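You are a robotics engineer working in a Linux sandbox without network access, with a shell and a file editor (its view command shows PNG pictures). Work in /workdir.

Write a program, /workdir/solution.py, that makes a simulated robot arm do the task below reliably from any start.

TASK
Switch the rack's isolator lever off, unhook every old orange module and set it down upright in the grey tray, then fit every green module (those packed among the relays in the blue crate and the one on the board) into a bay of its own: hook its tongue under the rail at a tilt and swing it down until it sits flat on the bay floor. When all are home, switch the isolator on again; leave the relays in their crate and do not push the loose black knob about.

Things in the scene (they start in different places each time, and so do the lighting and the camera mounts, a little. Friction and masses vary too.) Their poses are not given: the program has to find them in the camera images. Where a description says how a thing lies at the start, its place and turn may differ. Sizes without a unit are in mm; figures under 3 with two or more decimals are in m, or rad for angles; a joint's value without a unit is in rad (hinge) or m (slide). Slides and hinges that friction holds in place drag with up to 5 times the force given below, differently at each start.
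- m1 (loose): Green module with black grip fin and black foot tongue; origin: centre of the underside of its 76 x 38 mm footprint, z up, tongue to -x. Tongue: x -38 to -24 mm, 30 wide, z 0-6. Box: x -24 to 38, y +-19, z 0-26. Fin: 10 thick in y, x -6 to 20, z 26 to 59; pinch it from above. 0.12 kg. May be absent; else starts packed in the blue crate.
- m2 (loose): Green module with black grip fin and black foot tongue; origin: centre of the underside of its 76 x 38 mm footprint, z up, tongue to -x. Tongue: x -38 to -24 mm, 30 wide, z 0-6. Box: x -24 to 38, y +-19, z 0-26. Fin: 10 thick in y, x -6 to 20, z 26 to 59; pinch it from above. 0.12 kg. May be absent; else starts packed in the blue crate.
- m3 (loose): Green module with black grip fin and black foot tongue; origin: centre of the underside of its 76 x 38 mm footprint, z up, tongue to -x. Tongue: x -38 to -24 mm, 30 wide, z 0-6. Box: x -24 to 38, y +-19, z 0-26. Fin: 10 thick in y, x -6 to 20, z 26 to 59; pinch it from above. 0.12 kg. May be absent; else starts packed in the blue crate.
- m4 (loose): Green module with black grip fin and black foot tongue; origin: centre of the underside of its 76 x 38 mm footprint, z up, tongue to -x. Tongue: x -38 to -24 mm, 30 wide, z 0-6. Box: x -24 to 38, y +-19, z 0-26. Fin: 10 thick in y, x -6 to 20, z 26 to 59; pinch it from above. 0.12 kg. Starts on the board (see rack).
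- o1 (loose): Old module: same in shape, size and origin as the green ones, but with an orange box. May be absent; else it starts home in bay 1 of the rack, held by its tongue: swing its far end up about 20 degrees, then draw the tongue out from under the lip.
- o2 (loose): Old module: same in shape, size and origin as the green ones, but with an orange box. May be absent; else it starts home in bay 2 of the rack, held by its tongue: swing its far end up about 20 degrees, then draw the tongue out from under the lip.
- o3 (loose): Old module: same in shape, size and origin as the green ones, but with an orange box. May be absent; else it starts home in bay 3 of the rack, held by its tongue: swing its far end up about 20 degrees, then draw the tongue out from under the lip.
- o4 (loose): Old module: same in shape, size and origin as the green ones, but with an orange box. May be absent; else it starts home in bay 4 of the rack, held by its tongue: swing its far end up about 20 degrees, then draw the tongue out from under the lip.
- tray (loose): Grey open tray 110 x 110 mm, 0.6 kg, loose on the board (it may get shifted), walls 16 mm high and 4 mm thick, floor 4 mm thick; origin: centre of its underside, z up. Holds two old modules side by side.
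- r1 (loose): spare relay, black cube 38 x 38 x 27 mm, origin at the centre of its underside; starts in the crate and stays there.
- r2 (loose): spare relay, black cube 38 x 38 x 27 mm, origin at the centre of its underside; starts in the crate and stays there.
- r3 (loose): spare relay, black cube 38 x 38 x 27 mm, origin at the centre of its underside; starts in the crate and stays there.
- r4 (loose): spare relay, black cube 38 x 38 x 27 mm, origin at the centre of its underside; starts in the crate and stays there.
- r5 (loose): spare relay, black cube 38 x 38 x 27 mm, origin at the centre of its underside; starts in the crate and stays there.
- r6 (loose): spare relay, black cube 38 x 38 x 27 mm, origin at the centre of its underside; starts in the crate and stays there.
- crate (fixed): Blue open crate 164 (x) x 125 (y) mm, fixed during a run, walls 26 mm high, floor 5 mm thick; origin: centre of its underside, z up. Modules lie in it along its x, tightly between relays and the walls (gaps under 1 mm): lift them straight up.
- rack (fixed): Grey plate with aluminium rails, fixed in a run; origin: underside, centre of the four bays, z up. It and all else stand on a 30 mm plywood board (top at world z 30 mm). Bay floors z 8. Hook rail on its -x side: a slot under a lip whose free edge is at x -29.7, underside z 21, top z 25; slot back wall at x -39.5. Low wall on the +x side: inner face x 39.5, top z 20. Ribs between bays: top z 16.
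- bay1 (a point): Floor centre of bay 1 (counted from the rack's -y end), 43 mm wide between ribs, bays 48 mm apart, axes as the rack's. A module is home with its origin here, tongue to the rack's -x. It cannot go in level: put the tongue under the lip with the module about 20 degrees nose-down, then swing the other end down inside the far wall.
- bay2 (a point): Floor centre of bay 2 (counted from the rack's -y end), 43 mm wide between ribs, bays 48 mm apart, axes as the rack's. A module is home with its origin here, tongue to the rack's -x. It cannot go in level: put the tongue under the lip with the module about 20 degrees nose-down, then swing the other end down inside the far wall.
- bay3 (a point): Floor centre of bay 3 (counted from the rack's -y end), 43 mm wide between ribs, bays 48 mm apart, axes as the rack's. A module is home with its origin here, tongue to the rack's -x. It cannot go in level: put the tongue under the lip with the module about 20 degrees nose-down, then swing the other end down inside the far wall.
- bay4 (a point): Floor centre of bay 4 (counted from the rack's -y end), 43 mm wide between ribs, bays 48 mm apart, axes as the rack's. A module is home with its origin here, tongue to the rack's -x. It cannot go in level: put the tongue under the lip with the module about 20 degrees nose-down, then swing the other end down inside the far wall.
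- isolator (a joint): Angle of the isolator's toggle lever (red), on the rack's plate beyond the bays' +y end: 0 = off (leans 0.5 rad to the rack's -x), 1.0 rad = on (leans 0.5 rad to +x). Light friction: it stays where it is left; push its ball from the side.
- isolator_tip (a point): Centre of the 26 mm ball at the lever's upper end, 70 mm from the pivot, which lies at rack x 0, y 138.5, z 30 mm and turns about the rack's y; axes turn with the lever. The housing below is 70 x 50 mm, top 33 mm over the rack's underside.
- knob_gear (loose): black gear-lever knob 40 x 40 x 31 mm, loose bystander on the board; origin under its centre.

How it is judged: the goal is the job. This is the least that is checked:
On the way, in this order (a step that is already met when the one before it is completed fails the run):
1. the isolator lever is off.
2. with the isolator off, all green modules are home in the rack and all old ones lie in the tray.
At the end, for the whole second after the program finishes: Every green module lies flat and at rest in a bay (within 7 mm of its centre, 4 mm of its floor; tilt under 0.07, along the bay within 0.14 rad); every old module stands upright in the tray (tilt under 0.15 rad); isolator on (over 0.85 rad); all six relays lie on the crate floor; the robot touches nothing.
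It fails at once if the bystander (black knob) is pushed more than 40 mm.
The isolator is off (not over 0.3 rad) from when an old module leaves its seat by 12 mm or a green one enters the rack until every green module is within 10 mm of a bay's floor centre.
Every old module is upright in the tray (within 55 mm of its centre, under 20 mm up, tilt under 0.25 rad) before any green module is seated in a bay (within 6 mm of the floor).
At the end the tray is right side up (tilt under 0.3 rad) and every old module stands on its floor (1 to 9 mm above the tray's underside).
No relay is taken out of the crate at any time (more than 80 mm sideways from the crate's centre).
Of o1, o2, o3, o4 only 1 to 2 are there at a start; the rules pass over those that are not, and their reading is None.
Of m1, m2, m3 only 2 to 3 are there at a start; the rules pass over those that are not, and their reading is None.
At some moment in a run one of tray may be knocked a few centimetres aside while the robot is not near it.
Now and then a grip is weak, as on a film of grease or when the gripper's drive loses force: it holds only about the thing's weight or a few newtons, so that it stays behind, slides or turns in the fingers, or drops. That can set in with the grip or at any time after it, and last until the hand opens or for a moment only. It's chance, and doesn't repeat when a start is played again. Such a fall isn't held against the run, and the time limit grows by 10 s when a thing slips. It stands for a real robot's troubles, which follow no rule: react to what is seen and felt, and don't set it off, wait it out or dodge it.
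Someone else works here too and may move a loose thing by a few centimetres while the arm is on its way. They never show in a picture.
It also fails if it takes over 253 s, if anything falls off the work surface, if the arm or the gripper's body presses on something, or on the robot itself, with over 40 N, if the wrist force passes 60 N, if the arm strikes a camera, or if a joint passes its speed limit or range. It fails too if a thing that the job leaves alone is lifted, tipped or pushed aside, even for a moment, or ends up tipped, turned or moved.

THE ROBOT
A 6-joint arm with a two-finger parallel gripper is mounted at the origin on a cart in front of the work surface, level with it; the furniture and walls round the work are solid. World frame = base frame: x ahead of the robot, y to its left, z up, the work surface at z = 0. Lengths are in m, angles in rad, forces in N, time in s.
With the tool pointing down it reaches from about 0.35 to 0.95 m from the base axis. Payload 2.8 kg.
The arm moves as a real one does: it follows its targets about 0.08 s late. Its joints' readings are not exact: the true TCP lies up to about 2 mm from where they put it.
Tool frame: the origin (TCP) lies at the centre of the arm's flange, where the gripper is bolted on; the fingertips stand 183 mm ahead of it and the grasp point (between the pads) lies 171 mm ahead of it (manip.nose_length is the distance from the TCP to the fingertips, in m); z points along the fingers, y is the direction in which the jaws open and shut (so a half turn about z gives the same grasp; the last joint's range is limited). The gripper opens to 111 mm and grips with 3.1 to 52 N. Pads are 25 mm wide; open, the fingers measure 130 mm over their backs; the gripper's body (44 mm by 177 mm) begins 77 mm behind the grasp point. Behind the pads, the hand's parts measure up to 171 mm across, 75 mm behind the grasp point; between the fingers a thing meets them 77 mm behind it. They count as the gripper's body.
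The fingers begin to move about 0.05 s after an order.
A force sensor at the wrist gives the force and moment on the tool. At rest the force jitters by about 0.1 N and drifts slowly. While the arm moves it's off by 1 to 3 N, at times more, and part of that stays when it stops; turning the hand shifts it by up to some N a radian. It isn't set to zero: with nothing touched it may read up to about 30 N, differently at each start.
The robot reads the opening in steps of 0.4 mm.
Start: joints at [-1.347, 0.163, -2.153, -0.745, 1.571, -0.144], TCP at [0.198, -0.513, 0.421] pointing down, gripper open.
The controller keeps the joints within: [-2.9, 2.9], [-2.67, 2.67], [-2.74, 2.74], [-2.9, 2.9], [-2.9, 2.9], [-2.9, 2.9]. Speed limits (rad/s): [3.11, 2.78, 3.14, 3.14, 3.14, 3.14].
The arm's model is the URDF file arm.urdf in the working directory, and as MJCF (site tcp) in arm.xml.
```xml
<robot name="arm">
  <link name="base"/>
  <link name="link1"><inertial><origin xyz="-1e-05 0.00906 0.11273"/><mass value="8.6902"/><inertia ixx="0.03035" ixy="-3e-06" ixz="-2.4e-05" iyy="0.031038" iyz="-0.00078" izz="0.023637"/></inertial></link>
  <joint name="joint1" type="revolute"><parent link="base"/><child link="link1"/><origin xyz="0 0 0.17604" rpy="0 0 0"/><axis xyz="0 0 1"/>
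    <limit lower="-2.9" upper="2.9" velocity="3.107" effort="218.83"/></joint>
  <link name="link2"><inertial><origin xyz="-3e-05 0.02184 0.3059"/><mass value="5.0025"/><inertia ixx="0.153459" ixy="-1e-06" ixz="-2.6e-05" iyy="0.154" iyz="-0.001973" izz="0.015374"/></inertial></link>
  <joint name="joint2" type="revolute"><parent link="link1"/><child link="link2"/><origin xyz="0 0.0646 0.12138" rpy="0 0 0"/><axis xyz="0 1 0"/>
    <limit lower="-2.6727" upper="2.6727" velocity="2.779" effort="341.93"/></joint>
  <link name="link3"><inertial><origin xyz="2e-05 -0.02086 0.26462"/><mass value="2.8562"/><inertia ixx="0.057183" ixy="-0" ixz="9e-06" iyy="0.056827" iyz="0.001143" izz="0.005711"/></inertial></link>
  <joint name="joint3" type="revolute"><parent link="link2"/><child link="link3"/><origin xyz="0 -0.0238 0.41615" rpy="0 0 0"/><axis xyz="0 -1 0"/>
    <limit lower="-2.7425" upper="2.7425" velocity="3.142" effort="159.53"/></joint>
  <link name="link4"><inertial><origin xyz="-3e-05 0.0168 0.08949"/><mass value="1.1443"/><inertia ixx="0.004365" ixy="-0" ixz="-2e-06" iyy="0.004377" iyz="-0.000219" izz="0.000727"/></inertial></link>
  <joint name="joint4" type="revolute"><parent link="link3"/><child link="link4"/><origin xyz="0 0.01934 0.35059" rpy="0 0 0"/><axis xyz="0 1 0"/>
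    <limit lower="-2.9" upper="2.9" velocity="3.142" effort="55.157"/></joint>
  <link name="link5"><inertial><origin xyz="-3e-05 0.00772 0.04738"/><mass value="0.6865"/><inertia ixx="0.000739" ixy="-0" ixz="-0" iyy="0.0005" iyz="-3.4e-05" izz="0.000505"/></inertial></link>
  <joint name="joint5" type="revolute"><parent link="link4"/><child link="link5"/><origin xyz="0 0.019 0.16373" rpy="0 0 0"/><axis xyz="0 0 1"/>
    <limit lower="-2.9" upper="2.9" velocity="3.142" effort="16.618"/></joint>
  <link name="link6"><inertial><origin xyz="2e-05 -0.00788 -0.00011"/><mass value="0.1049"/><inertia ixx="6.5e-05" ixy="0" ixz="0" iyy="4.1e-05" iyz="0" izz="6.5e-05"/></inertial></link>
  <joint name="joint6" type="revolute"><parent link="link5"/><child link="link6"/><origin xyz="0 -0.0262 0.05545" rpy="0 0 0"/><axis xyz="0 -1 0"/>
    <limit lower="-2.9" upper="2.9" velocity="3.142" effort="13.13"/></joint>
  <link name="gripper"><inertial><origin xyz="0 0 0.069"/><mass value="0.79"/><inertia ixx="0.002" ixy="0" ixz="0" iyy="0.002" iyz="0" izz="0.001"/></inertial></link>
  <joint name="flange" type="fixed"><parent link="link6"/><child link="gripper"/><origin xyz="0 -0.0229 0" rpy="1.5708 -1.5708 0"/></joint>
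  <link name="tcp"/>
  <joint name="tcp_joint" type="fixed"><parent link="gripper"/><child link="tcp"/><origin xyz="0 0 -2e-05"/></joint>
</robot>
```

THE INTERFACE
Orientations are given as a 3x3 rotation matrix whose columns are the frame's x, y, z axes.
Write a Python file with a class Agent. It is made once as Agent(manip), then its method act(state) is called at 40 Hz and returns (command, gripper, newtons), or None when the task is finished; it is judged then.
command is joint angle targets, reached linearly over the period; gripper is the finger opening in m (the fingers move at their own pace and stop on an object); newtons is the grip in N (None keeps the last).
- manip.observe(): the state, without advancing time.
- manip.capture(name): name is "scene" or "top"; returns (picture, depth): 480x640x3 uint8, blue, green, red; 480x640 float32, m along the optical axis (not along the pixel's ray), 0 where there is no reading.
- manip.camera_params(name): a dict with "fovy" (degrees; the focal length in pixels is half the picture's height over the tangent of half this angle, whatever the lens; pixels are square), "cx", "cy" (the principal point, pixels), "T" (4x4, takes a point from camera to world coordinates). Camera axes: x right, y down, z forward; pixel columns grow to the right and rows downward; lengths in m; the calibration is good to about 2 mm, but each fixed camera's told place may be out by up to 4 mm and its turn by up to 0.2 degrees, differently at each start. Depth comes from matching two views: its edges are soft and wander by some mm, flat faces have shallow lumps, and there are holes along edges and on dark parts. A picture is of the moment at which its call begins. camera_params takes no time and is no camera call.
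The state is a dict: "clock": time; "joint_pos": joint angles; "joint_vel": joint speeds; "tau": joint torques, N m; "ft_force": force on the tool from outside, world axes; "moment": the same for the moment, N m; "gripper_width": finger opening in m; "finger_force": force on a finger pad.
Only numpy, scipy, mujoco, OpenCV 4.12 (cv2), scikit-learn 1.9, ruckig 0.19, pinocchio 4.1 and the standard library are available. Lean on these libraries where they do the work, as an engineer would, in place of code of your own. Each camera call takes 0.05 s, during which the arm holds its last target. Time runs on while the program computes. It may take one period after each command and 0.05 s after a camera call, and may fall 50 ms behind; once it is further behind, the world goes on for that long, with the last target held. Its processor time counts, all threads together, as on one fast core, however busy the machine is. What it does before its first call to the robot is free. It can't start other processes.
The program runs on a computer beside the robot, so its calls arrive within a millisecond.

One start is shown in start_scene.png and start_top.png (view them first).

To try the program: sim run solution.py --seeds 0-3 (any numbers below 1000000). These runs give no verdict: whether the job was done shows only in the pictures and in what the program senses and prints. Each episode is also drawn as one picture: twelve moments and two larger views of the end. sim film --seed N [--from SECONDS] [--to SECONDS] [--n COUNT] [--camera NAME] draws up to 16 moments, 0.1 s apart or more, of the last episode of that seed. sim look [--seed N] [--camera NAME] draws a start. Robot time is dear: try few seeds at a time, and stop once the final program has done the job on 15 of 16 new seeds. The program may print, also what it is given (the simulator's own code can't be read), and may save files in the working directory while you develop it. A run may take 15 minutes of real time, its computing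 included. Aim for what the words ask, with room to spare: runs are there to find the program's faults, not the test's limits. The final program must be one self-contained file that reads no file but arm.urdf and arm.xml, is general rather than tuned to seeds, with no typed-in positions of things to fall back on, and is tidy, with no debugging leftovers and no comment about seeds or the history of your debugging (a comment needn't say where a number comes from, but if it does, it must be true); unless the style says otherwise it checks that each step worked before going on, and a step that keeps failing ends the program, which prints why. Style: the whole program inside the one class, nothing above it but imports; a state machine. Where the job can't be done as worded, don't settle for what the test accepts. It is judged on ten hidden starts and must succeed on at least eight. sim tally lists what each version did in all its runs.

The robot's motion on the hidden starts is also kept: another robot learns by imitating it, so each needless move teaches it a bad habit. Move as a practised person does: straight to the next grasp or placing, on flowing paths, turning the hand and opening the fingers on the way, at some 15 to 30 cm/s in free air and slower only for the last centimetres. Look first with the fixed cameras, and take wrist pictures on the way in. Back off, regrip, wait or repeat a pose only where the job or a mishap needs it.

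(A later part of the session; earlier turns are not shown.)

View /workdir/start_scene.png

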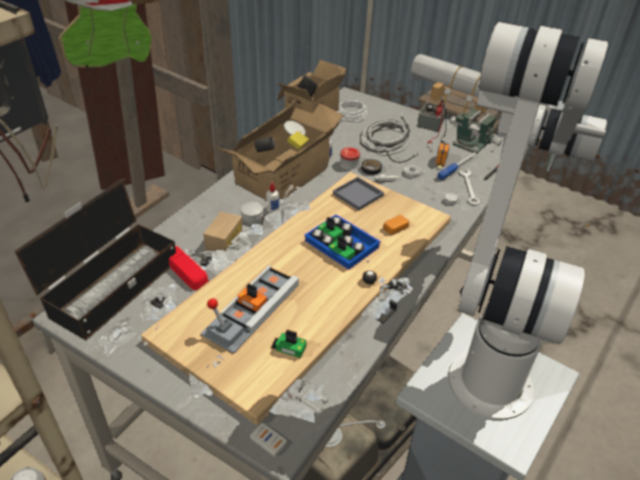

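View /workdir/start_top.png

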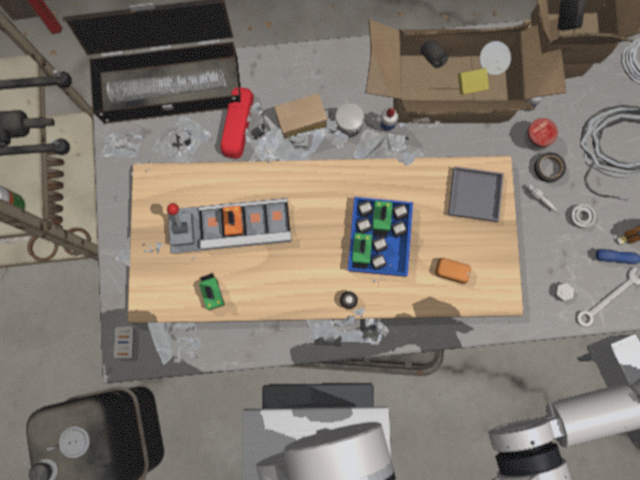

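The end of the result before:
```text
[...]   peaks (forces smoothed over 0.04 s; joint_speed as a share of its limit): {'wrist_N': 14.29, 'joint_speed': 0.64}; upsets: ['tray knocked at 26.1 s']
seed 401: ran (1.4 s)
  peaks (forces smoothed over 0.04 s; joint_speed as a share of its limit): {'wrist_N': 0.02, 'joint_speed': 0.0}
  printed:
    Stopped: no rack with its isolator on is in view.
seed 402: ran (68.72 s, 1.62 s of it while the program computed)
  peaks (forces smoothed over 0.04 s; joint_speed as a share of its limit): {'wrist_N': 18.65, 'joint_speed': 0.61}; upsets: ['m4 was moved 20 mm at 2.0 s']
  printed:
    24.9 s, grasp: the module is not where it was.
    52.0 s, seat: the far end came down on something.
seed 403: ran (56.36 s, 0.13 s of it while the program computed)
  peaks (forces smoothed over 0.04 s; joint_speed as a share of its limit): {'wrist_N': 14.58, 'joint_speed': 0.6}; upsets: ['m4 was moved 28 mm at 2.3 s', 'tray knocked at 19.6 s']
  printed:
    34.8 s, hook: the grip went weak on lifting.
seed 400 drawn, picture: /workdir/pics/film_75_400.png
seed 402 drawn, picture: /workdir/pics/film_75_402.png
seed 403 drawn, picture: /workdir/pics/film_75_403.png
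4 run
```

```bash
cd /workdir && cat cap.py u.py t.py; ls data; df -h . | tail -1; du -sh logs data
```

```bash
cd /workdir && sim look --seed 401 --camera top
```

```text
import numpy as np, pickle, time, os
class Agent:
    def __init__(s, manip):
        s.m=manip
    def act(s, st):
        d={'st':st}
        for n in ('top','scene'):
            d[n]=[s.m.capture(n) for _ in range(3)]
            d[n+'_p']=s.m.camera_params(n)
        k=len(os.listdir('data'))
        pickle.dump(d,open('data/c%d_%d.pkl'%(k,int(abs(d['top_p']['T'][0][3])*1e6)),'wb'))
        return None
import pickle,glob,cv2,numpy as np
fs=sorted(glob.glob('data/c*.pkl'),key=lambda f:int(f.split('/c')[1].split('_')[0]))
def load(i): return pickle.load(open(fs[i],'rb'))
def cloud(dep,p):
    f=240/np.tan(np.radians(p['fovy'])/2)
    v,u=np.mgrid[:480,:640]
    c=np.stack([(u-p['cx'])/f*dep,(v-p['cy'])/f*dep,dep],-1)
    return c@p['T'][:3,:3].T+p['T'][:3,3]
from u import *
from solution import *
import time
class M:
    def __init__(s,d): s.d=d
    def capture(s,n): return s.d[n][0]
    def observe(s): return s.d['st']
    def camera_params(s,n): return s.d[n+'_p']
for i in range(14):
    d=load(i); a=Agent(M(d)); t=time.time(); a.act(d['st']); t=time.time()-t
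    sc=a.look('scene')
    print(i,round(t,2),(a.bias*1e3).round(1),'tray',a.tray[:2,3].round(3),round(a.yaw(a.tray),2),[(m.colour[0],round(float(a.yaw(m.pose)),2)) for m in a.modules],a.lever_angle(sc),a.lever_angle(a.look('top')))
    p,s=a.fit_tray(sc,a.tray,.07); print('   tray',((p-a.tray)[:2,3]*1e3).round(1),round(a.wrap(a.yaw(p)-a.yaw(a.tray)),3),round(s,2),end=' ')
    for m in a.modules:
        p,s=a.fit_module([sc],m,m.pose,a.LEVEL); print(((p-m.pose)[:2,3]*1e3).round(1),round(s,2),end=' ')
    print()
c0_272104.pkl
c10_260135.pkl
c11_249683.pkl
c12_253318.pkl
c13_271462.pkl
c1_269854.pkl
c2_256623.pkl
c3_272106.pkl
c4_273884.pkl
c5_247675.pkl
c6_256339.pkl
c7_273927.pkl
c8_246590.pkl
c9_244010.pkl
/dev/vda        252G  3.8G   78G   5% /
805M	logs
173M	data
```

```text
picture: /workdir/pics/look_2.png
```

```bash
cd /workdir && sed -i 's/range(3)/range(2)/' cap.py && sim run cap.py --seeds 401-402 | tail -3;  sim run cap.py --seeds 500-539 | tail -2; ls data | wc -l; cat > t6.py <<'E'
exec(open('t.py').read().split('for i in range')[0])
import sys
for i in (map(int,sys.argv[1:]) if sys.argv[1:] else range(len(fs))):
  for k in (0,1):
    d=load(i)
    if k: d['top']=d['top'][1:]; d['scene']=d['scene'][1:]
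    a=Agent(M(d)); r=a.act(d['st'])
    if r is None: print(i,k,'FAIL'); continue
    sc=a.look('scene'); p,s=a.fit_tray(sc,a.tray,.07)
    F=[a.fit_module([sc],m,m.pose,a.LEVEL) for m in a.modules]
    sig=np.r_[a.rack[:2,3],a.yaw(a.rack)*.1,a.tray[:2,3],np.concatenate([[*m.pose[:2,3],m.pose[0,0]*.04,m.pose[1,0]*.04] for m in a.modules])]
    if k==0: s0=sig; print(i,''.join(m.colour[0] for m in a.modules),'bias',(a.bias*1e3).round(1)[:2],'tray %.1f %.2f'%(np.linalg.norm((p-a.tray)[:2,3])*1e3,s),'mods %.1f minshare %.2f'%(max(np.linalg.norm((p-m.pose)[:2,3])*1e3 for (p,_),m in zip(F,a.modules)),min(s for _,s in F)),'lever',[None if x is None else round(float(x),2) for x in (a.lever_angle(sc),a.lever_angle(a.look('top')))],'moved',[a.has_moved(sc,m) for m in a.modules if a.has_moved(sc,m) is not False],end=' ')
    else: print('repeat %.1f'%(np.abs(sig-s0).max()*1e3) if len(sig)==len(s0) else 'DIFF')
E
python t6.py
```

View /workdir/pics/look_2.png

```text
seed 402: ran (1.5 s)
  peaks (forces smoothed over 0.04 s; joint_speed as a share of its limit): {'wrist_N': 0.02, 'joint_speed': 0.0}
2 run
  peaks (forces smoothed over 0.04 s; joint_speed as a share of its limit): {'wrist_N': 0.02, 'joint_speed': 0.0}
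40 run
56
0 oggg bias [1.1 0. ] tray 0.5 0.81 mods 0.5 minshare 0.82 lever [1.07, 0.97] moved [] repeat 0.1
1 ogggg bias [-4.6  0.6] tray 0.4 0.79 mods 0.6 minshare 0.85 lever [1.01, 0.98] moved [] repeat 0.2
2 oggg bias [-3.1  3.6] tray 0.4 0.76 mods 0.7 minshare 0.92 lever [0.97, 0.9] moved [] repeat 385.8
3 ogggg bias [1.6 0.5] tray 1.0 0.85 mods 0.9 minshare 0.87 lever [0.94, 0.9] moved [] repeat 299.3
4 ooggg bias [1.4 0.3] tray 1.5 0.79 mods 1.0 minshare 0.94 lever [1.03, 0.92] moved [] repeat 0.3
5 ogggg bias [2.2 0.3] tray 1.7 0.79 mods 1.1 minshare 0.80 lever [0.98, 0.97] moved [] repeat 1.2
6 oogggg bias [1.4 0.4] tray 0.8 0.84 mods 0.6 minshare 0.83 lever [0.98, 0.98] moved [] repeat 142.6
7 ooggg bias [-2.9  0.8] tray 1.1 0.76 mods 0.9 minshare 0.88 lever [0.95, 0.88] moved [] repeat 0.2
8 ogggg bias [ 2.9 -0.6] tray 2.7 0.64 mods 1.2 minshare 0.85 lever [1.01, 0.92] moved [] repeat 226.5
9 ooggg bias [-3.6  1.4] tray 0.9 0.82 mods 0.4 minshare 0.93 lever [0.97, 0.94] moved [] repeat 0.1
10 ooggg bias [-0.3  0.2] tray 1.7 0.59 mods 0.7 minshare 0.82 lever [0.97, 0.92] moved [] repeat 0.5
11 oggg bias [0.5 0.7] tray 2.1 0.85 mods 1.2 minshare 0.92 lever [0.95, 0.93] moved [] repeat 0.1
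12 oogggg bias [ 0.  -1.9] tray 1.6 0.73 mods 1.1 minshare 0.82 lever [1.01, 0.9] moved [] repeat 69.9
13 oggg bias [-1.4 -0.6] tray 1.0 0.83 mods 0.7 minshare 0.95 lever [0.92, 0.95] moved [] repeat 0.2
Stopped: no rack with its isolator on is in view.
14 0 FAIL
Stopped: no rack with its isolator on is in view.
14 1 FAIL
15 oogggg bias [ 1.4 -3.2] tray 2.7 0.82 mods 1.5 minshare 0.84 lever [1.06, 0.93] moved [] repeat 72.9
16 ogggg bias [ 1.8 -0.6] tray 3.5 0.60 mods 1.6 minshare 0.86 lever [1.05, 0.91] moved [] repeat 0.2
17 oggg bias [-0.1  0.3] tray 0.4 0.81 mods 0.7 minshare 0.93 lever [1.05, 0.93] moved [] repeat 0.3
Stopped: nothing wood is in view at the height of the board.
18 0 FAIL
Stopped: nothing wood is in view at the height of the board.
18 1 FAIL
19 ooggg bias [3.1 0.6] tray 2.2 0.67 mods 1.0 minshare 0.86 lever [0.95, 0.93] moved [] repeat 0.1
Stopped: nothing wood is in view at the height of the board.
20 0 FAIL
Stopped: nothing wood is in view at the height of the board.
20 1 FAIL
21 ogggg bias [-1.1 -2.2] tray 1.5 0.60 mods 1.2 minshare 0.76 lever [0.96, 0.91] moved [] repeat 74.1
22 ogggg bias [1.1 0.7] tray 1.5 0.81 mods 0.9 minshare 0.93 lever [0.91, 0.91] moved [] repeat 0.3
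23 ooggg bias [0.2 0.3] tray 1.7 0.78 mods 0.8 minshare 0.93 lever [1.04, 0.91] moved [] repeat 75.7
24 oogggg bias [0.9 0.6] tray 1.3 0.74 mods 0.8 minshare 0.84 lever [1.02, 0.98] moved [] repeat 0.2
25 ooggg bias [0.3 2.1] tray 1.0 0.79 mods 0.7 minshare 0.92 lever [1.01, 0.93] moved [] repeat 0.2
26 ooggg bias [ 0.4 -2.2] tray 2.2 0.76 mods 1.2 minshare 0.93 lever [1.07, 0.98] moved [] repeat 0.2
27 oogggg bias [-0.7  1.4] tray 0.6 0.72 mods 1.3 minshare 0.89 lever [1.01, 0.97] moved [] repeat 0.6
28 ooggg bias [-3.8 -0.3] tray 1.0 0.87 mods 0.7 minshare 0.89 lever [0.95, 0.91] moved [] repeat 0.2
29 ooggg bias [-0.1  3.8] tray 1.3 0.82 mods 0.8 minshare 0.90 lever [1.02, 0.95] moved [] repeat 0.4
Stopped: the tray is not in view.
30 0 FAIL
Stopped: the tray is not in view.
30 1 FAIL
31 oggg bias [-2.  3.] tray 2.0 0.84 mods 1.1 minshare 0.90 lever [1.01, 0.99] moved [] repeat 76.1
32 oogggg bias [-1.3 -1.7] tray 0.8 0.83 mods 0.6 minshare 0.82 lever [1.08, 1.0] moved [] repeat 323.2
33 ogggg bias [ 0.8 -1.5] tray 1.2 0.83 mods 1.0 minshare 0.87 lever [1.01, 0.97] moved [] repeat 0.2
34 oggg bias [ 0.4 -2.2] tray 2.2 0.85 mods 1.4 minshare 0.82 lever [0.9, 0.88] moved [] repeat 0.4
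35 ooggg bias [1.9 2.1] tray 1.2 0.82 mods 1.0 minshare 0.82 lever [0.89, 0.91] moved [] repeat 0.2
36 oogggg bias [-1.8  1.2] tray 0.2 0.84 mods 0.5 minshare 0.86 lever [1.02, 0.92] moved [] repeat 75.7
37 oggg bias [ 2.4 -2.3] tray 2.0 0.80 mods 0.9 minshare 0.96 lever [1.01, 0.97] moved [] repeat 0.3
38 ogggg bias [ 0.2 -2.3] tray 1.9 0.77 mods 1.1 minshare 0.83 lever [1.01, 0.91] moved [] repeat 73.0
39 oggg bias [-1.5 -0.3] tray 1.2 0.85 mods 1.0 minshare 0.93 lever [0.96, 0.94] moved [] repeat 192.2
40 ogggg bias [-0.9  0.3] tray 0.5 0.85 mods 0.8 minshare 0.86 lever [1.06, 1.0] moved [] repeat 0.2
41 oggg bias [-0.9  2.3] tray 1.1 0.66 mods 1.2 minshare 0.85 lever [0.92, 0.94] moved [] repeat 0.5
42 oogggg bias [-1.8  0.4] tray 0.9 0.80 mods 0.7 minshare 0.87 lever [0.99, 0.94] moved [] repeat 0.2
43 ogggg bias [-2.1  1.4] tray 0.6 0.72 mods 0.8 minshare 0.81 lever [0.97, 0.94] moved [] repeat 0.1
44 oogggg bias [-1.1  1.1] tray 0.3 0.84 mods 0.8 minshare 0.85 lever [0.97, 0.96] moved [] repeat 0.2
45 ogggg bias [2.9 0.3] tray 1.7 0.71 mods 1.3 minshare 0.88 lever [0.93, 0.92] moved [] repeat 0.2
46 oogggg bias [-1.3 -2. ] tray 1.7 0.66 mods 1.5 minshare 0.82 lever [0.94, 0.89] moved [] repeat 395.0
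47 oggg bias [0.  0.6] tray 1.4 0.70 mods 0.3 minshare 0.74 lever [0.97, 0.95] moved [] repeat 0.1
48 oogggg bias [ 1.3 -2.5] tray 1.8 0.83 mods 1.4 minshare 0.87 lever [1.01, 0.99] moved [] repeat 0.3
49 oogggg bias [ 1.9 -0.5] tray 1.5 0.84 mods 1.0 minshare 0.91 lever [1.01, 0.98] moved [] repeat 76.0
50 ogggg bias [-0.5  0.8] tray 0.7 0.77 mods 0.7 minshare 0.87 lever [0.96, 0.99] moved [] repeat 76.1
51 ogggg bias [0.2 2. ] tray 1.8 0.84 mods 1.1 minshare 0.80 lever [1.01, 0.97] moved [] repeat 68.1
52 ooggg bias [-1.2 -0.2] tray 0.7 0.70 mods 0.9 minshare 0.97 lever [1.0, 0.96] moved [] repeat 0.3
53 oogggg bias [0.5 1.8] tray 1.3 0.84 mods 0.8 minshare 0.82 lever [1.04, 0.98] moved [] repeat 0.3
54 ooggg bias [-0.6  0.5] tray 2.1 0.78 mods 0.5 minshare 0.85 lever [1.02, 0.92] moved [] repeat 0.2
55 ooggg bias [-1.9 -3.9] tray 1.9 0.82 mods 0.9 minshare 0.96 lever [1.05, 0.99] moved [] repeat 240.6
```

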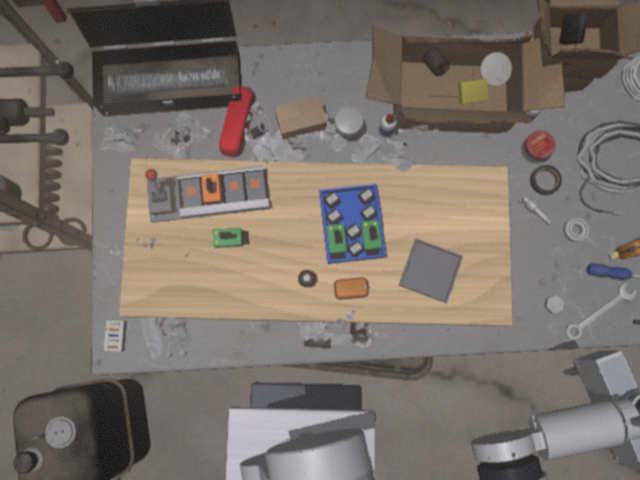

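```bash
cd /workdir && cat > t7.py <<'E'
exec(open('t.py').read().split('for i in range')[0])
ims=[]
for i in (14,18,20,30):
    d=load(i); a=Agent(M(d)); a.state=d['st']; top=a.look('top')
    ims.append(np.hstack([top.image.astype(np.uint8),np.dstack([a.likeness(top.image,c) for c in ('grey','wood','red')]).__mul__(255).astype(np.uint8)]))
    for px in list(a.blobs(top,'wood',2000))[:3]:
        h=a.unproject(top,px)[:,2]; print(i,'wood',len(px),np.percentile(h,[10,30,50,70,90]).round(3),((h>.018)&(h<.042)).mean().round(2))
    print(i,'red',[(len(p),p.mean(0).round().tolist()) for p in a.blobs(top,'red',25)])
cv2.imwrite('o.png',np.vstack(ims))
E
python t7.py
```

View /workdir/o.png

```text
14 wood 48072 [0.028 0.031 0.033 0.035 0.038] 0.95
14 wood 19975 [0.014 0.11  0.15  0.174 0.235] 0.05
14 red [(1242, [235.0, 123.0]), (222, [543.0, 146.0]), (44, [236.0, 90.0]), (35, [149.0, 174.0]), (27, [532.0, 139.0])]
18 wood 48316 [0.038 0.041 0.043 0.045 0.048] 0.37
18 wood 19707 [0.028 0.123 0.162 0.189 1.414] 0.14
18 red [(1317, [235.0, 120.0]), (380, [539.0, 140.0]), (110, [44.0, 9.0]), (71, [214.0, 206.0]), (26, [390.0, 115.0])]
20 wood 46490 [0.037 0.04  0.042 0.044 0.048] 0.48
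20 wood 18846 [0.024 0.11  0.155 0.182 0.247] 0.13
20 red [(1357, [223.0, 151.0]), (551, [18.0, 50.0]), (350, [520.0, 137.0]), (88, [145.0, 253.0]), (29, [372.0, 129.0])]
30 wood 22340 [0.021 0.024 0.026 0.028 0.031] 0.94
30 wood 17884 [0.02  0.023 0.025 0.027 0.03 ] 0.94
30 wood 14161 [0.005 0.108 0.142 0.163 1.403] 0.04
30 red [(1330, [221.0, 149.0]), (292, [14.0, 56.0]), (227, [526.0, 132.0]), (79, [169.0, 246.0])]
```

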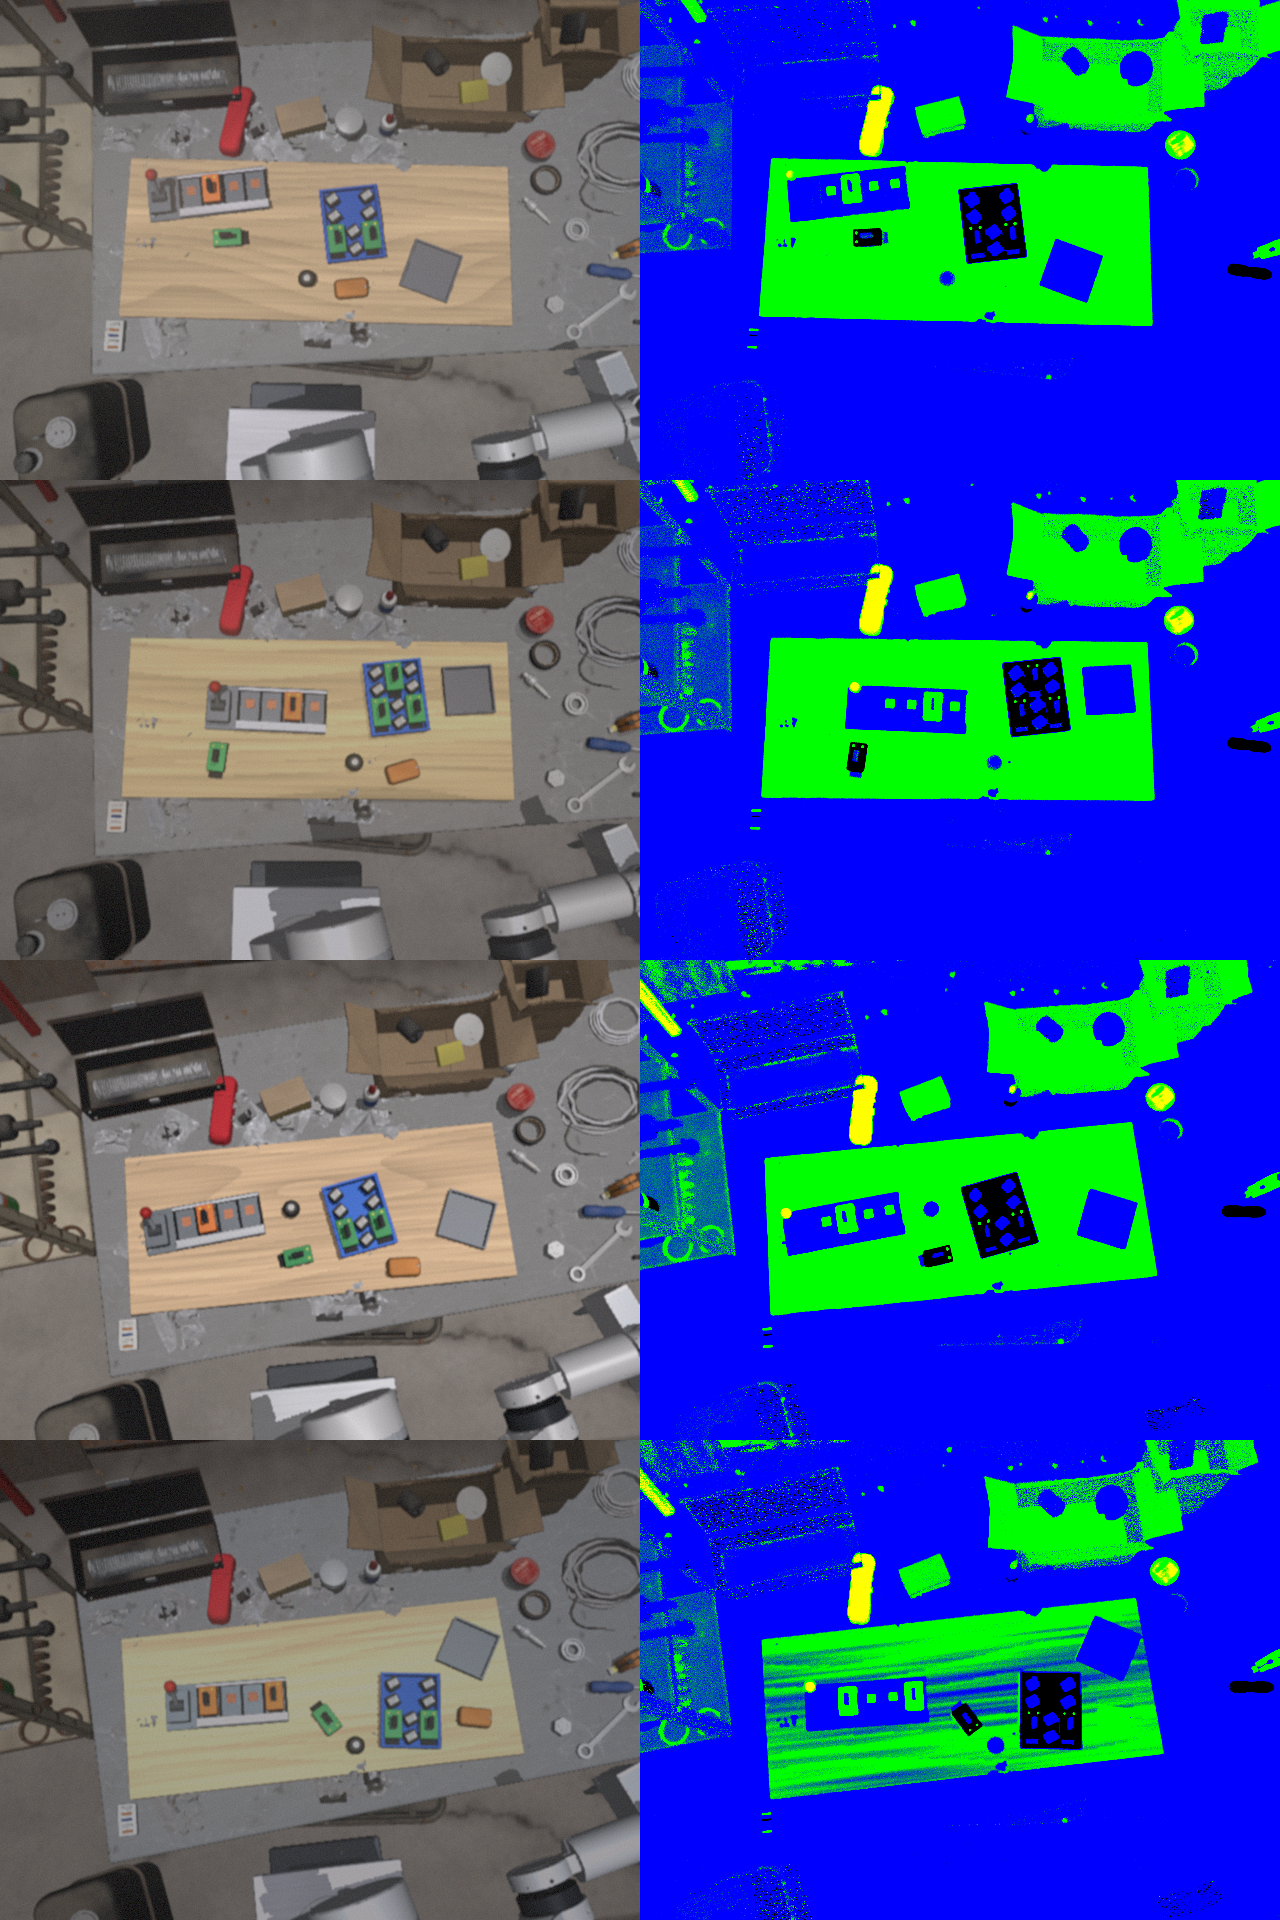

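```bash
cd /workdir && cat > t8.py <<'E'
exec(open('t.py').read().split('for i in range')[0])
np.set_printoptions(suppress=True,linewidth=220)
R={'top':[],'scene':[]}
for i in range(len(fs)):
    d=load(i); a=Agent(M(d)); a.state=d['st']
    ok=a.act(d['st']) is not None
    for n in R:
        v=a.look(n); P=cloud(v.depth,d[n+'_p']); im=v.image; z=P[...,2]
        reg=(P[...,0]>.3)&(P[...,0]<.8)&(abs(P[...,1])<.6)&(v.depth>0)
        b,g,r=cv2.split(im); sat=(r-b)/(r+20)
        w=reg&(sat>.1)&(abs(z-.03)<.025); t=reg&(sat<.09)&(abs(z-np.median(z[w])+.03)<.012)
        row=dict(i=i,wz=np.median(z[w])*1e3,wood=np.median(im[w],0),tab=np.median(im[t],0),all=np.median(im.reshape(-1,3),0),wsat=np.percentile(sat[w],[5,50]),tsat=np.median(sat[t]),ratio=np.median(sat[reg&(sat<.1)]))
        if ok:
            S=lambda pose,pts: np.median(a.sample(v,a.apply(pose,pts)[None])[0],0)
            g_=[m for m in a.modules if m.colour=='green'][0]; o=[m for m in a.modules if m.colour=='orange'][0]
            top=[(-.015,y,.026) for y in(-.01,0,.01)]
            row.update(green=S(g_.pose,top),orange=S(o.pose,top),fin=S(o.pose,[(x,0,.055) for x in(.002,.007,.012)]),tray=S(a.tray,[(x,x,.004) for x in (-.01,0,.01)]),ball=S(a.rack,[a.ball(1)+(x,0,0) for x in(-.004,0,.004)]))
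        R[n].append(row)
pickle.dump(R,open('stats.pkl','wb'))
for n in R:
    print(n)
    for r in sorted(R[n],key=lambda r:r['wsat'][1])[::1 if n=='top' else 3]:
        print(' '.join('%s %s'%(k,np.round(x,2) if 'sat' in k or k=='ratio' else np.round(x).astype(int)) for k,x in r.items() if k not in('ratio','all')))
    print('wz',np.percentile([r['wz'] for r in R[n]],[0,10,50,90,100]))
E
python t8.py | grep -v Stopped
```

```text
top
i 30 wz 26 wood [129 159 165] tab [116 113 113] wsat [0.14 0.19] tsat -0.02
i 4 wz 28 wood [145 189 191] tab [138 139 140] wsat [0.16 0.21] tsat 0.01 green [102 162  82] orange [ 75 132 188] fin [43 42 41] tray [126 119 119] ball [ 52  53 178]
i 34 wz 33 wood [133 166 175] tab [119 121 123] wsat [0.16 0.21] tsat 0.02 green [ 85 140  67] orange [ 64 113 172] fin [35 32 31] tray [136 130 130] ball [ 40  44 156]
i 36 wz 35 wood [135 175 181] tab [137 140 145] wsat [0.18 0.22] tsat 0.05 green [ 94 148  85] orange [ 77 136 178] fin [58 61 63] tray [135 132 135] ball [ 55  56 173]
i 5 wz 25 wood [137 177 188] tab [133 135 140] wsat [0.18 0.24] tsat 0.04 green [108 170  89] orange [ 72 129 185] fin [47 42 42] tray [130 129 130] ball [ 54  56 179]
i 9 wz 31 wood [144 185 196] tab [129 130 132] wsat [0.19 0.24] tsat 0.02 green [109 172  90] orange [ 87 147 193] fin [58 52 52] tray [142 141 140] ball [ 47  48 157]
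i 40 wz 31 wood [131 167 180] tab [130 129 130] wsat [0.19 0.24] tsat 0.0 green [ 96 151  76] orange [ 68 120 177] fin [42 40 38] tray [126 116 119] ball [ 50  51 169]
i 41 wz 27 wood [143 177 197] tab [128 126 126] wsat [0.19 0.25] tsat -0.01 green [101 147  91] orange [ 86 130 197] fin [65 68 72] tray [117 114 112] ball [ 72  75 174]
i 6 wz 29 wood [123 150 172] tab [127 125 127] wsat [0.19 0.25] tsat 0.0 green [101 154  87] orange [ 78 131 173] fin [61 62 66] tray [132 125 124] ball [ 54  56 161]
i 49 wz 27 wood [134 167 186] tab [118 117 116] wsat [0.21 0.25] tsat -0.02 green [ 91 139  71] orange [ 67 108 183] fin [42 38 35] tray [113 110 106] ball [ 49  52 163]
i 52 wz 35 wood [130 159 181] tab [132 132 132] wsat [0.22 0.25] tsat 0.0 green [110 161  88] orange [ 98 156 217] fin [59 55 54] tray [138 131 130] ball [ 55  57 180]
i 46 wz 28 wood [125 156 174] tab [117 117 116] wsat [0.21 0.25] tsat -0.01 green [ 72 115  57] orange [ 59 101 179] fin [35 28 30] tray [102 100  97] ball [ 48  49 151]
i 23 wz 25 wood [146 178 203] tab [136 134 133] wsat [0.21 0.26] tsat -0.02 green [ 97 152  75] orange [ 55  96 166] fin [38 34 35] tray [114 109 107] ball [ 49  51 162]
i 29 wz 29 wood [141 177 198] tab [122 120 120] wsat [0.21 0.26] tsat -0.01 green [100 148  85] orange [ 78 132 215] fin [53 46 48] tray [140 132 132] ball [ 51  52 151]
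i 48 wz 22 wood [124 154 174] tab [118 119 120] wsat [0.21 0.26] tsat 0.01 green [ 88 134  82] orange [ 74 118 200] fin [54 58 64] tray [117 115 115] ball [ 59  62 149]
i 25 wz 27 wood [149 193 209] tab [131 133 136] wsat [0.21 0.26] tsat 0.03 green [ 96 154  80] orange [ 77 138 205] fin [45 42 40] tray [137 138 138] ball [ 56  55 173]
i 7 wz 27 wood [124 155 177] tab [117 117 118] wsat [0.21 0.26] tsat 0.01 green [ 99 154  79] orange [ 69 122 175] fin [45 40 43] tray [107 104 100] ball [ 49  51 164]
i 14 wz 33 wood [129 158 182] tab [127 127 129] wsat [0.19 0.26] tsat 0.01
i 12 wz 32 wood [141 182 200] tab [130 129 130] wsat [0.21 0.27] tsat 0.0 green [107 166  86] orange [ 76 133 199] fin [45 41 42] tray [127 123 118] ball [ 52  53 166]
i 24 wz 30 wood [141 179 201] tab [140 142 144] wsat [0.21 0.27] tsat 0.02 green [103 160  89] orange [ 78 126 197] fin [61 63 66] tray [132 130 126] ball [ 68  73 190]
i 31 wz 29 wood [130 162 185] tab [128 124 126] wsat [0.22 0.27] tsat -0.01 green [ 92 138  72] orange [ 67 115 203] fin [44 40 39] tray [123 117 116] ball [ 47  49 169]
i 50 wz 32 wood [119 152 172] tab [113 114 114] wsat [0.2  0.27] tsat 0.01 green [ 98 146  87] orange [ 69 112 171] fin [54 58 59] tray [107 105 104] ball [ 57  63 147]
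i 51 wz 28 wood [110 137 159] tab [117 118 121] wsat [0.2  0.27] tsat 0.02 green [ 83 126  72] orange [ 72 124 182] fin [48 47 52] tray [111 106 108] ball [ 53  57 159]
i 13 wz 34 wood [135 164 193] tab [127 127 128] wsat [0.21 0.27] tsat 0.01 green [109 159  97] orange [ 83 131 218] fin [62 62 64] tray [132 126 128] ball [ 65  68 176]
i 33 wz 29 wood [124 155 178] tab [123 122 123] wsat [0.22 0.27] tsat 0.0 green [ 99 150  80] orange [ 75 128 216] fin [38 36 35] tray [129 123 120] ball [ 53  54 161]
i 53 wz 26 wood [120 150 174] tab [124 125 128] wsat [0.2  0.27] tsat 0.03 green [ 85 133  80] orange [ 70 113 179] fin [51 57 61] tray [133 131 136] ball [ 61  65 165]
i 11 wz 28 wood [125 157 180] tab [126 126 128] wsat [0.22 0.28] tsat 0.01 green [ 89 142  69] orange [ 64 109 200] fin [41 39 37] tray [110 103 101] ball [ 39  42 137]
i 28 wz 30 wood [140 173 201] tab [134 134 136] wsat [0.2  0.28] tsat 0.01 green [ 72 105  67] orange [ 61  91 148] fin [61 63 67] tray [138 134 134] ball [ 73  77 209]
i 1 wz 32 wood [131 165 189] tab [129 129 131] wsat [0.22 0.28] tsat 0.01 green [ 95 148  78] orange [ 81 134 224] fin [44 41 40] tray [117 114 109] ball [ 50  51 165]
i 19 wz 27 wood [132 169 191] tab [139 139 141] wsat [0.23 0.28] tsat 0.01 green [102 166  80] orange [ 61 104 186] fin [39 36 36] tray [138 130 131] ball [ 61  64 206]
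i 18 wz 43 wood [123 158 180] tab [118 119 123] wsat [0.22 0.28] tsat 0.03
i 3 wz 30 wood [127 159 185] tab [130 129 131] wsat [0.23 0.28] tsat 0.0 green [109 169  90] orange [ 82 135 227] fin [59 55 53] tray [149 142 142] ball [ 51  50 169]
i 17 wz 31 wood [121 155 176] tab [124 124 124] wsat [0.22 0.28] tsat 0.0 green [ 99 150  79] orange [ 70 117 175] fin [42 39 38] tray [125 116 114] ball [ 51  53 165]
i 39 wz 27 wood [129 165 187] tab [125 127 130] wsat [0.2  0.28] tsat 0.03 green [106 153  97] orange [ 82 128 202] fin [64 68 72] tray [133 131 130] ball [ 63  68 172]
i 20 wz 42 wood [139 171 202] tab [129 128 130] wsat [0.23 0.28] tsat 0.01
i 38 wz 30 wood [136 170 199] tab [138 141 145] wsat [0.21 0.28] tsat 0.05 green [107 166  93] orange [ 83 145 200] fin [64 63 65] tray [152 150 153] ball [ 56  60 191]
i 55 wz 30 wood [137 174 199] tab [140 141 144] wsat [0.22 0.28] tsat 0.02 green [126 186 104] orange [ 94 165 200] fin [70 67 67] tray [149 146 145] ball [ 55  59 187]
i 10 wz 27 wood [141 175 205] tab [131 132 136] wsat [0.22 0.28] tsat 0.03 green [100 149  87] orange [ 83 129 220] fin [60 63 70] tray [134 129 131] ball [ 63  68 172]
i 42 wz 30 wood [127 166 187] tab [126 129 132] wsat [0.21 0.28] tsat 0.04 green [ 91 143  76] orange [ 74 132 185] fin [46 44 45] tray [123 124 122] ball [ 57  59 179]
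i 37 wz 33 wood [130 165 191] tab [127 127 131] wsat [0.21 0.28] tsat 0.02 green [116 172  97] orange [ 82 137 192] fin [54 50 49] tray [124 122 126] ball [ 53  55 170]
i 43 wz 31 wood [137 182 203] tab [122 128 135] wsat [0.16 0.29] tsat 0.08 green [ 89 143  75] orange [ 73 124 199] fin [36 33 32] tray [124 126 126] ball [ 50  54 172]
i 47 wz 25 wood [132 167 192] tab [120 120 120] wsat [0.23 0.29] tsat 0.0 green [ 88 134  70] orange [ 69 113 193] fin [41 34 33] tray [136 130 128] ball [ 54  57 174]
i 16 wz 26 wood [132 169 194] tab [127 128 130] wsat [0.23 0.29] tsat 0.01 green [ 93 152  75] orange [ 68 118 200] fin [35 32 32] tray [110 106 106] ball [ 52  54 175]
i 8 wz 32 wood [133 172 196] tab [138 143 150] wsat [0.22 0.29] tsat 0.07 green [106 174  89] orange [ 83 150 197] fin [53 51 52] tray [143 143 144] ball [ 56  58 189]
i 45 wz 31 wood [120 154 177] tab [112 113 115] wsat [0.21 0.29] tsat 0.02 green [ 86 132  74] orange [ 72 115 192] fin [50 53 58] tray [108 106 104] ball [ 51  55 154]
i 35 wz 21 wood [126 160 186] tab [131 133 137] wsat [0.21 0.29] tsat 0.04 green [ 88 134  78] orange [ 82 128 215] fin [59 63 70] tray [123 122 124] ball [ 66  72 181]
i 2 wz 34 wood [138 177 203] tab [131 132 135] wsat [0.23 0.29] tsat 0.03 green [ 83 135  67] orange [ 71 122 215] fin [41 37 38] tray [110 109 109] ball [ 43  48 143]
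i 26 wz 33 wood [136 175 202] tab [131 133 136] wsat [0.21 0.29] tsat 0.03 green [ 85 134  77] orange [ 79 122 209] fin [59 63 71] tray [132 130 128] ball [ 75  80 211]
i 44 wz 27 wood [125 158 186] tab [129 130 132] wsat [0.21 0.29] tsat 0.02 green [ 83 131  69] orange [ 72 121 212] fin [47 47 50] tray [128 120 123] ball [ 52  53 178]
i 15 wz 28 wood [119 154 177] tab [116 118 121] wsat [0.21 0.3 ] tsat 0.03 green [ 77 117  70] orange [ 68 108 191] fin [42 45 46] tray [113 108 112] ball [ 54  58 153]
i 27 wz 24 wood [127 162 189] tab [122 124 126] wsat [0.24 0.3 ] tsat 0.03 green [ 88 140  73] orange [ 66 114 200] fin [44 39 38] tray [123 118 117] ball [ 53  56 169]
i 0 wz 27 wood [129 169 192] tab [119 124 127] wsat [0.23 0.3 ] tsat 0.05 green [ 85 140  70] orange [ 70 119 211] fin [36 34 30] tray [119 117 118] ball [ 50  53 173]
i 32 wz 27 wood [129 169 194] tab [118 120 123] wsat [0.23 0.3 ] tsat 0.03 green [ 87 138  72] orange [ 64 109 188] fin [49 46 45] tray [134 132 132] ball [ 48  50 152]
i 22 wz 27 wood [130 168 198] tab [134 137 142] wsat [0.23 0.31] tsat 0.05 green [ 89 150  73] orange [ 71 134 198] fin [36 35 31] tray [125 126 127] ball [ 54  59 187]
i 21 wz 37 wood [132 173 202] tab [123 129 134] wsat [0.21 0.31] tsat 0.07 green [ 79 134  66] orange [ 68 121 196] fin [45 42 42] tray [109 108 111] ball [ 52  53 179]
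i 54 wz 30 wood [125 166 199] tab [114 120 126] wsat [0.12 0.34] tsat 0.08 green [ 86 139  79] orange [ 77 121 214] fin [56 60 69] tray [106 107 111] ball [ 55  61 142]
wz [21.23878211 25.44317727 29.30417945 33.96284325 43.10808403]
scene
i 34 wz 36 wood [177 230 246] tab [178 187 189] wsat [0.18 0.25] tsat 0.05 green [ 98 195  68] orange [ 52 144 246] fin [33 33 35] tray [166 161 161] ball [ 42  48 208]
i 5 wz 32 wood [167 229 243] tab [183 195 198] wsat [0.2  0.28] tsat 0.07 green [ 76 152  56] orange [ 52 148 243] fin [39 39 41] tray [150 156 154] ball [ 41  47 221]
i 24 wz 30 wood [171 230 249] tab [185 195 196] wsat [0.22 0.29] tsat 0.05 green [ 99 199  67] orange [ 53 146 249] fin [41 43 45] tray [157 159 150] ball [ 44  49 228]
i 30 wz 24 wood [150 207 223] tab [151 155 151] wsat [0.21 0.29] tsat 0.0
i 50 wz 28 wood [160 220 239] tab [170 173 169] wsat [0.24 0.3 ] tsat 0.0 green [ 99 191  65] orange [ 50 139 240] fin [33 31 30] tray [139 133 126] ball [ 33  35 178]
i 27 wz 33 wood [164 226 246] tab [180 192 194] wsat [0.21 0.31] tsat 0.06 green [ 88 178  61] orange [ 54 147 250] fin [35 39 40] tray [143 143 139] ball [ 41  48 216]
i 31 wz 31 wood [150 203 226] tab [162 164 162] wsat [0.22 0.31] tsat 0.0 green [ 80 158  53] orange [ 47 131 241] fin [31 29 29] tray [129 127 121] ball [ 37  41 197]
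i 38 wz 28 wood [158 216 241] tab [182 195 198] wsat [0.22 0.32] tsat 0.08 green [ 89 182  64] orange [ 56 159 246] fin [42 41 41] tray [157 159 160] ball [ 42  48 227]
i 18 wz 31 wood [157 223 241] tab [172 182 183] wsat [0.22 0.32] tsat 0.05
i 32 wz 29 wood [155 222 240] tab [158 166 168] wsat [0.23 0.32] tsat 0.05 green [ 72 146  51] orange [ 44 120 227] fin [38 39 42] tray [139 142 136] ball [ 30  34 151]
i 28 wz 28 wood [143 194 224] tab [148 153 152] wsat [0.23 0.33] tsat 0.02 green [ 71 138  47] orange [ 41 106 199] fin [47 46 45] tray [136 133 129] ball [ 34  37 171]
i 14 wz 31 wood [141 190 221] tab [148 153 153] wsat [0.22 0.33] tsat 0.03
i 39 wz 30 wood [145 205 229] tab [160 167 169] wsat [0.22 0.33] tsat 0.05 green [ 86 169  59] orange [ 49 137 247] fin [34 36 39] tray [145 143 137] ball [ 40  45 206]
i 37 wz 39 wood [145 205 230] tab [161 170 170] wsat [0.21 0.34] tsat 0.05 green [ 76 154  56] orange [ 47 133 241] fin [33 35 36] tray [124 123 121] ball [ 40  46 211]
i 51 wz 36 wood [140 194 224] tab [174 183 185] wsat [0.21 0.34] tsat 0.05 green [ 87 171  62] orange [ 57 157 252] fin [33 35 37] tray [133 130 128] ball [ 41  47 220]
i 11 wz 28 wood [116 162 188] tab [127 133 134] wsat [0.22 0.35] tsat 0.04 green [ 75 147  50] orange [ 37 104 207] fin [31 31 32] tray [108 104 101] ball [ 35  40 177]
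i 16 wz 31 wood [138 198 226] tab [143 153 155] wsat [0.22 0.35] tsat 0.06 green [ 82 172  57] orange [ 45 129 240] fin [32 33 35] tray [120 121 121] ball [ 38  44 214]
i 15 wz 32 wood [129 186 212] tab [133 142 143] wsat [0.16 0.36] tsat 0.06 green [ 77 138  78] orange [ 59 123 226] fin [53 64 71] tray [129 129 132] ball [ 56  66 212]
i 26 wz 27 wood [129 186 217] tab [124 131 132] wsat [0.24 0.36] tsat 0.05 green [ 69 138  48] orange [ 43 117 226] fin [33 34 35] tray [131 132 126] ball [ 32  36 170]
wz [23.58149045 26.80060753 30.63654018 34.41738441 38.55105726]
```

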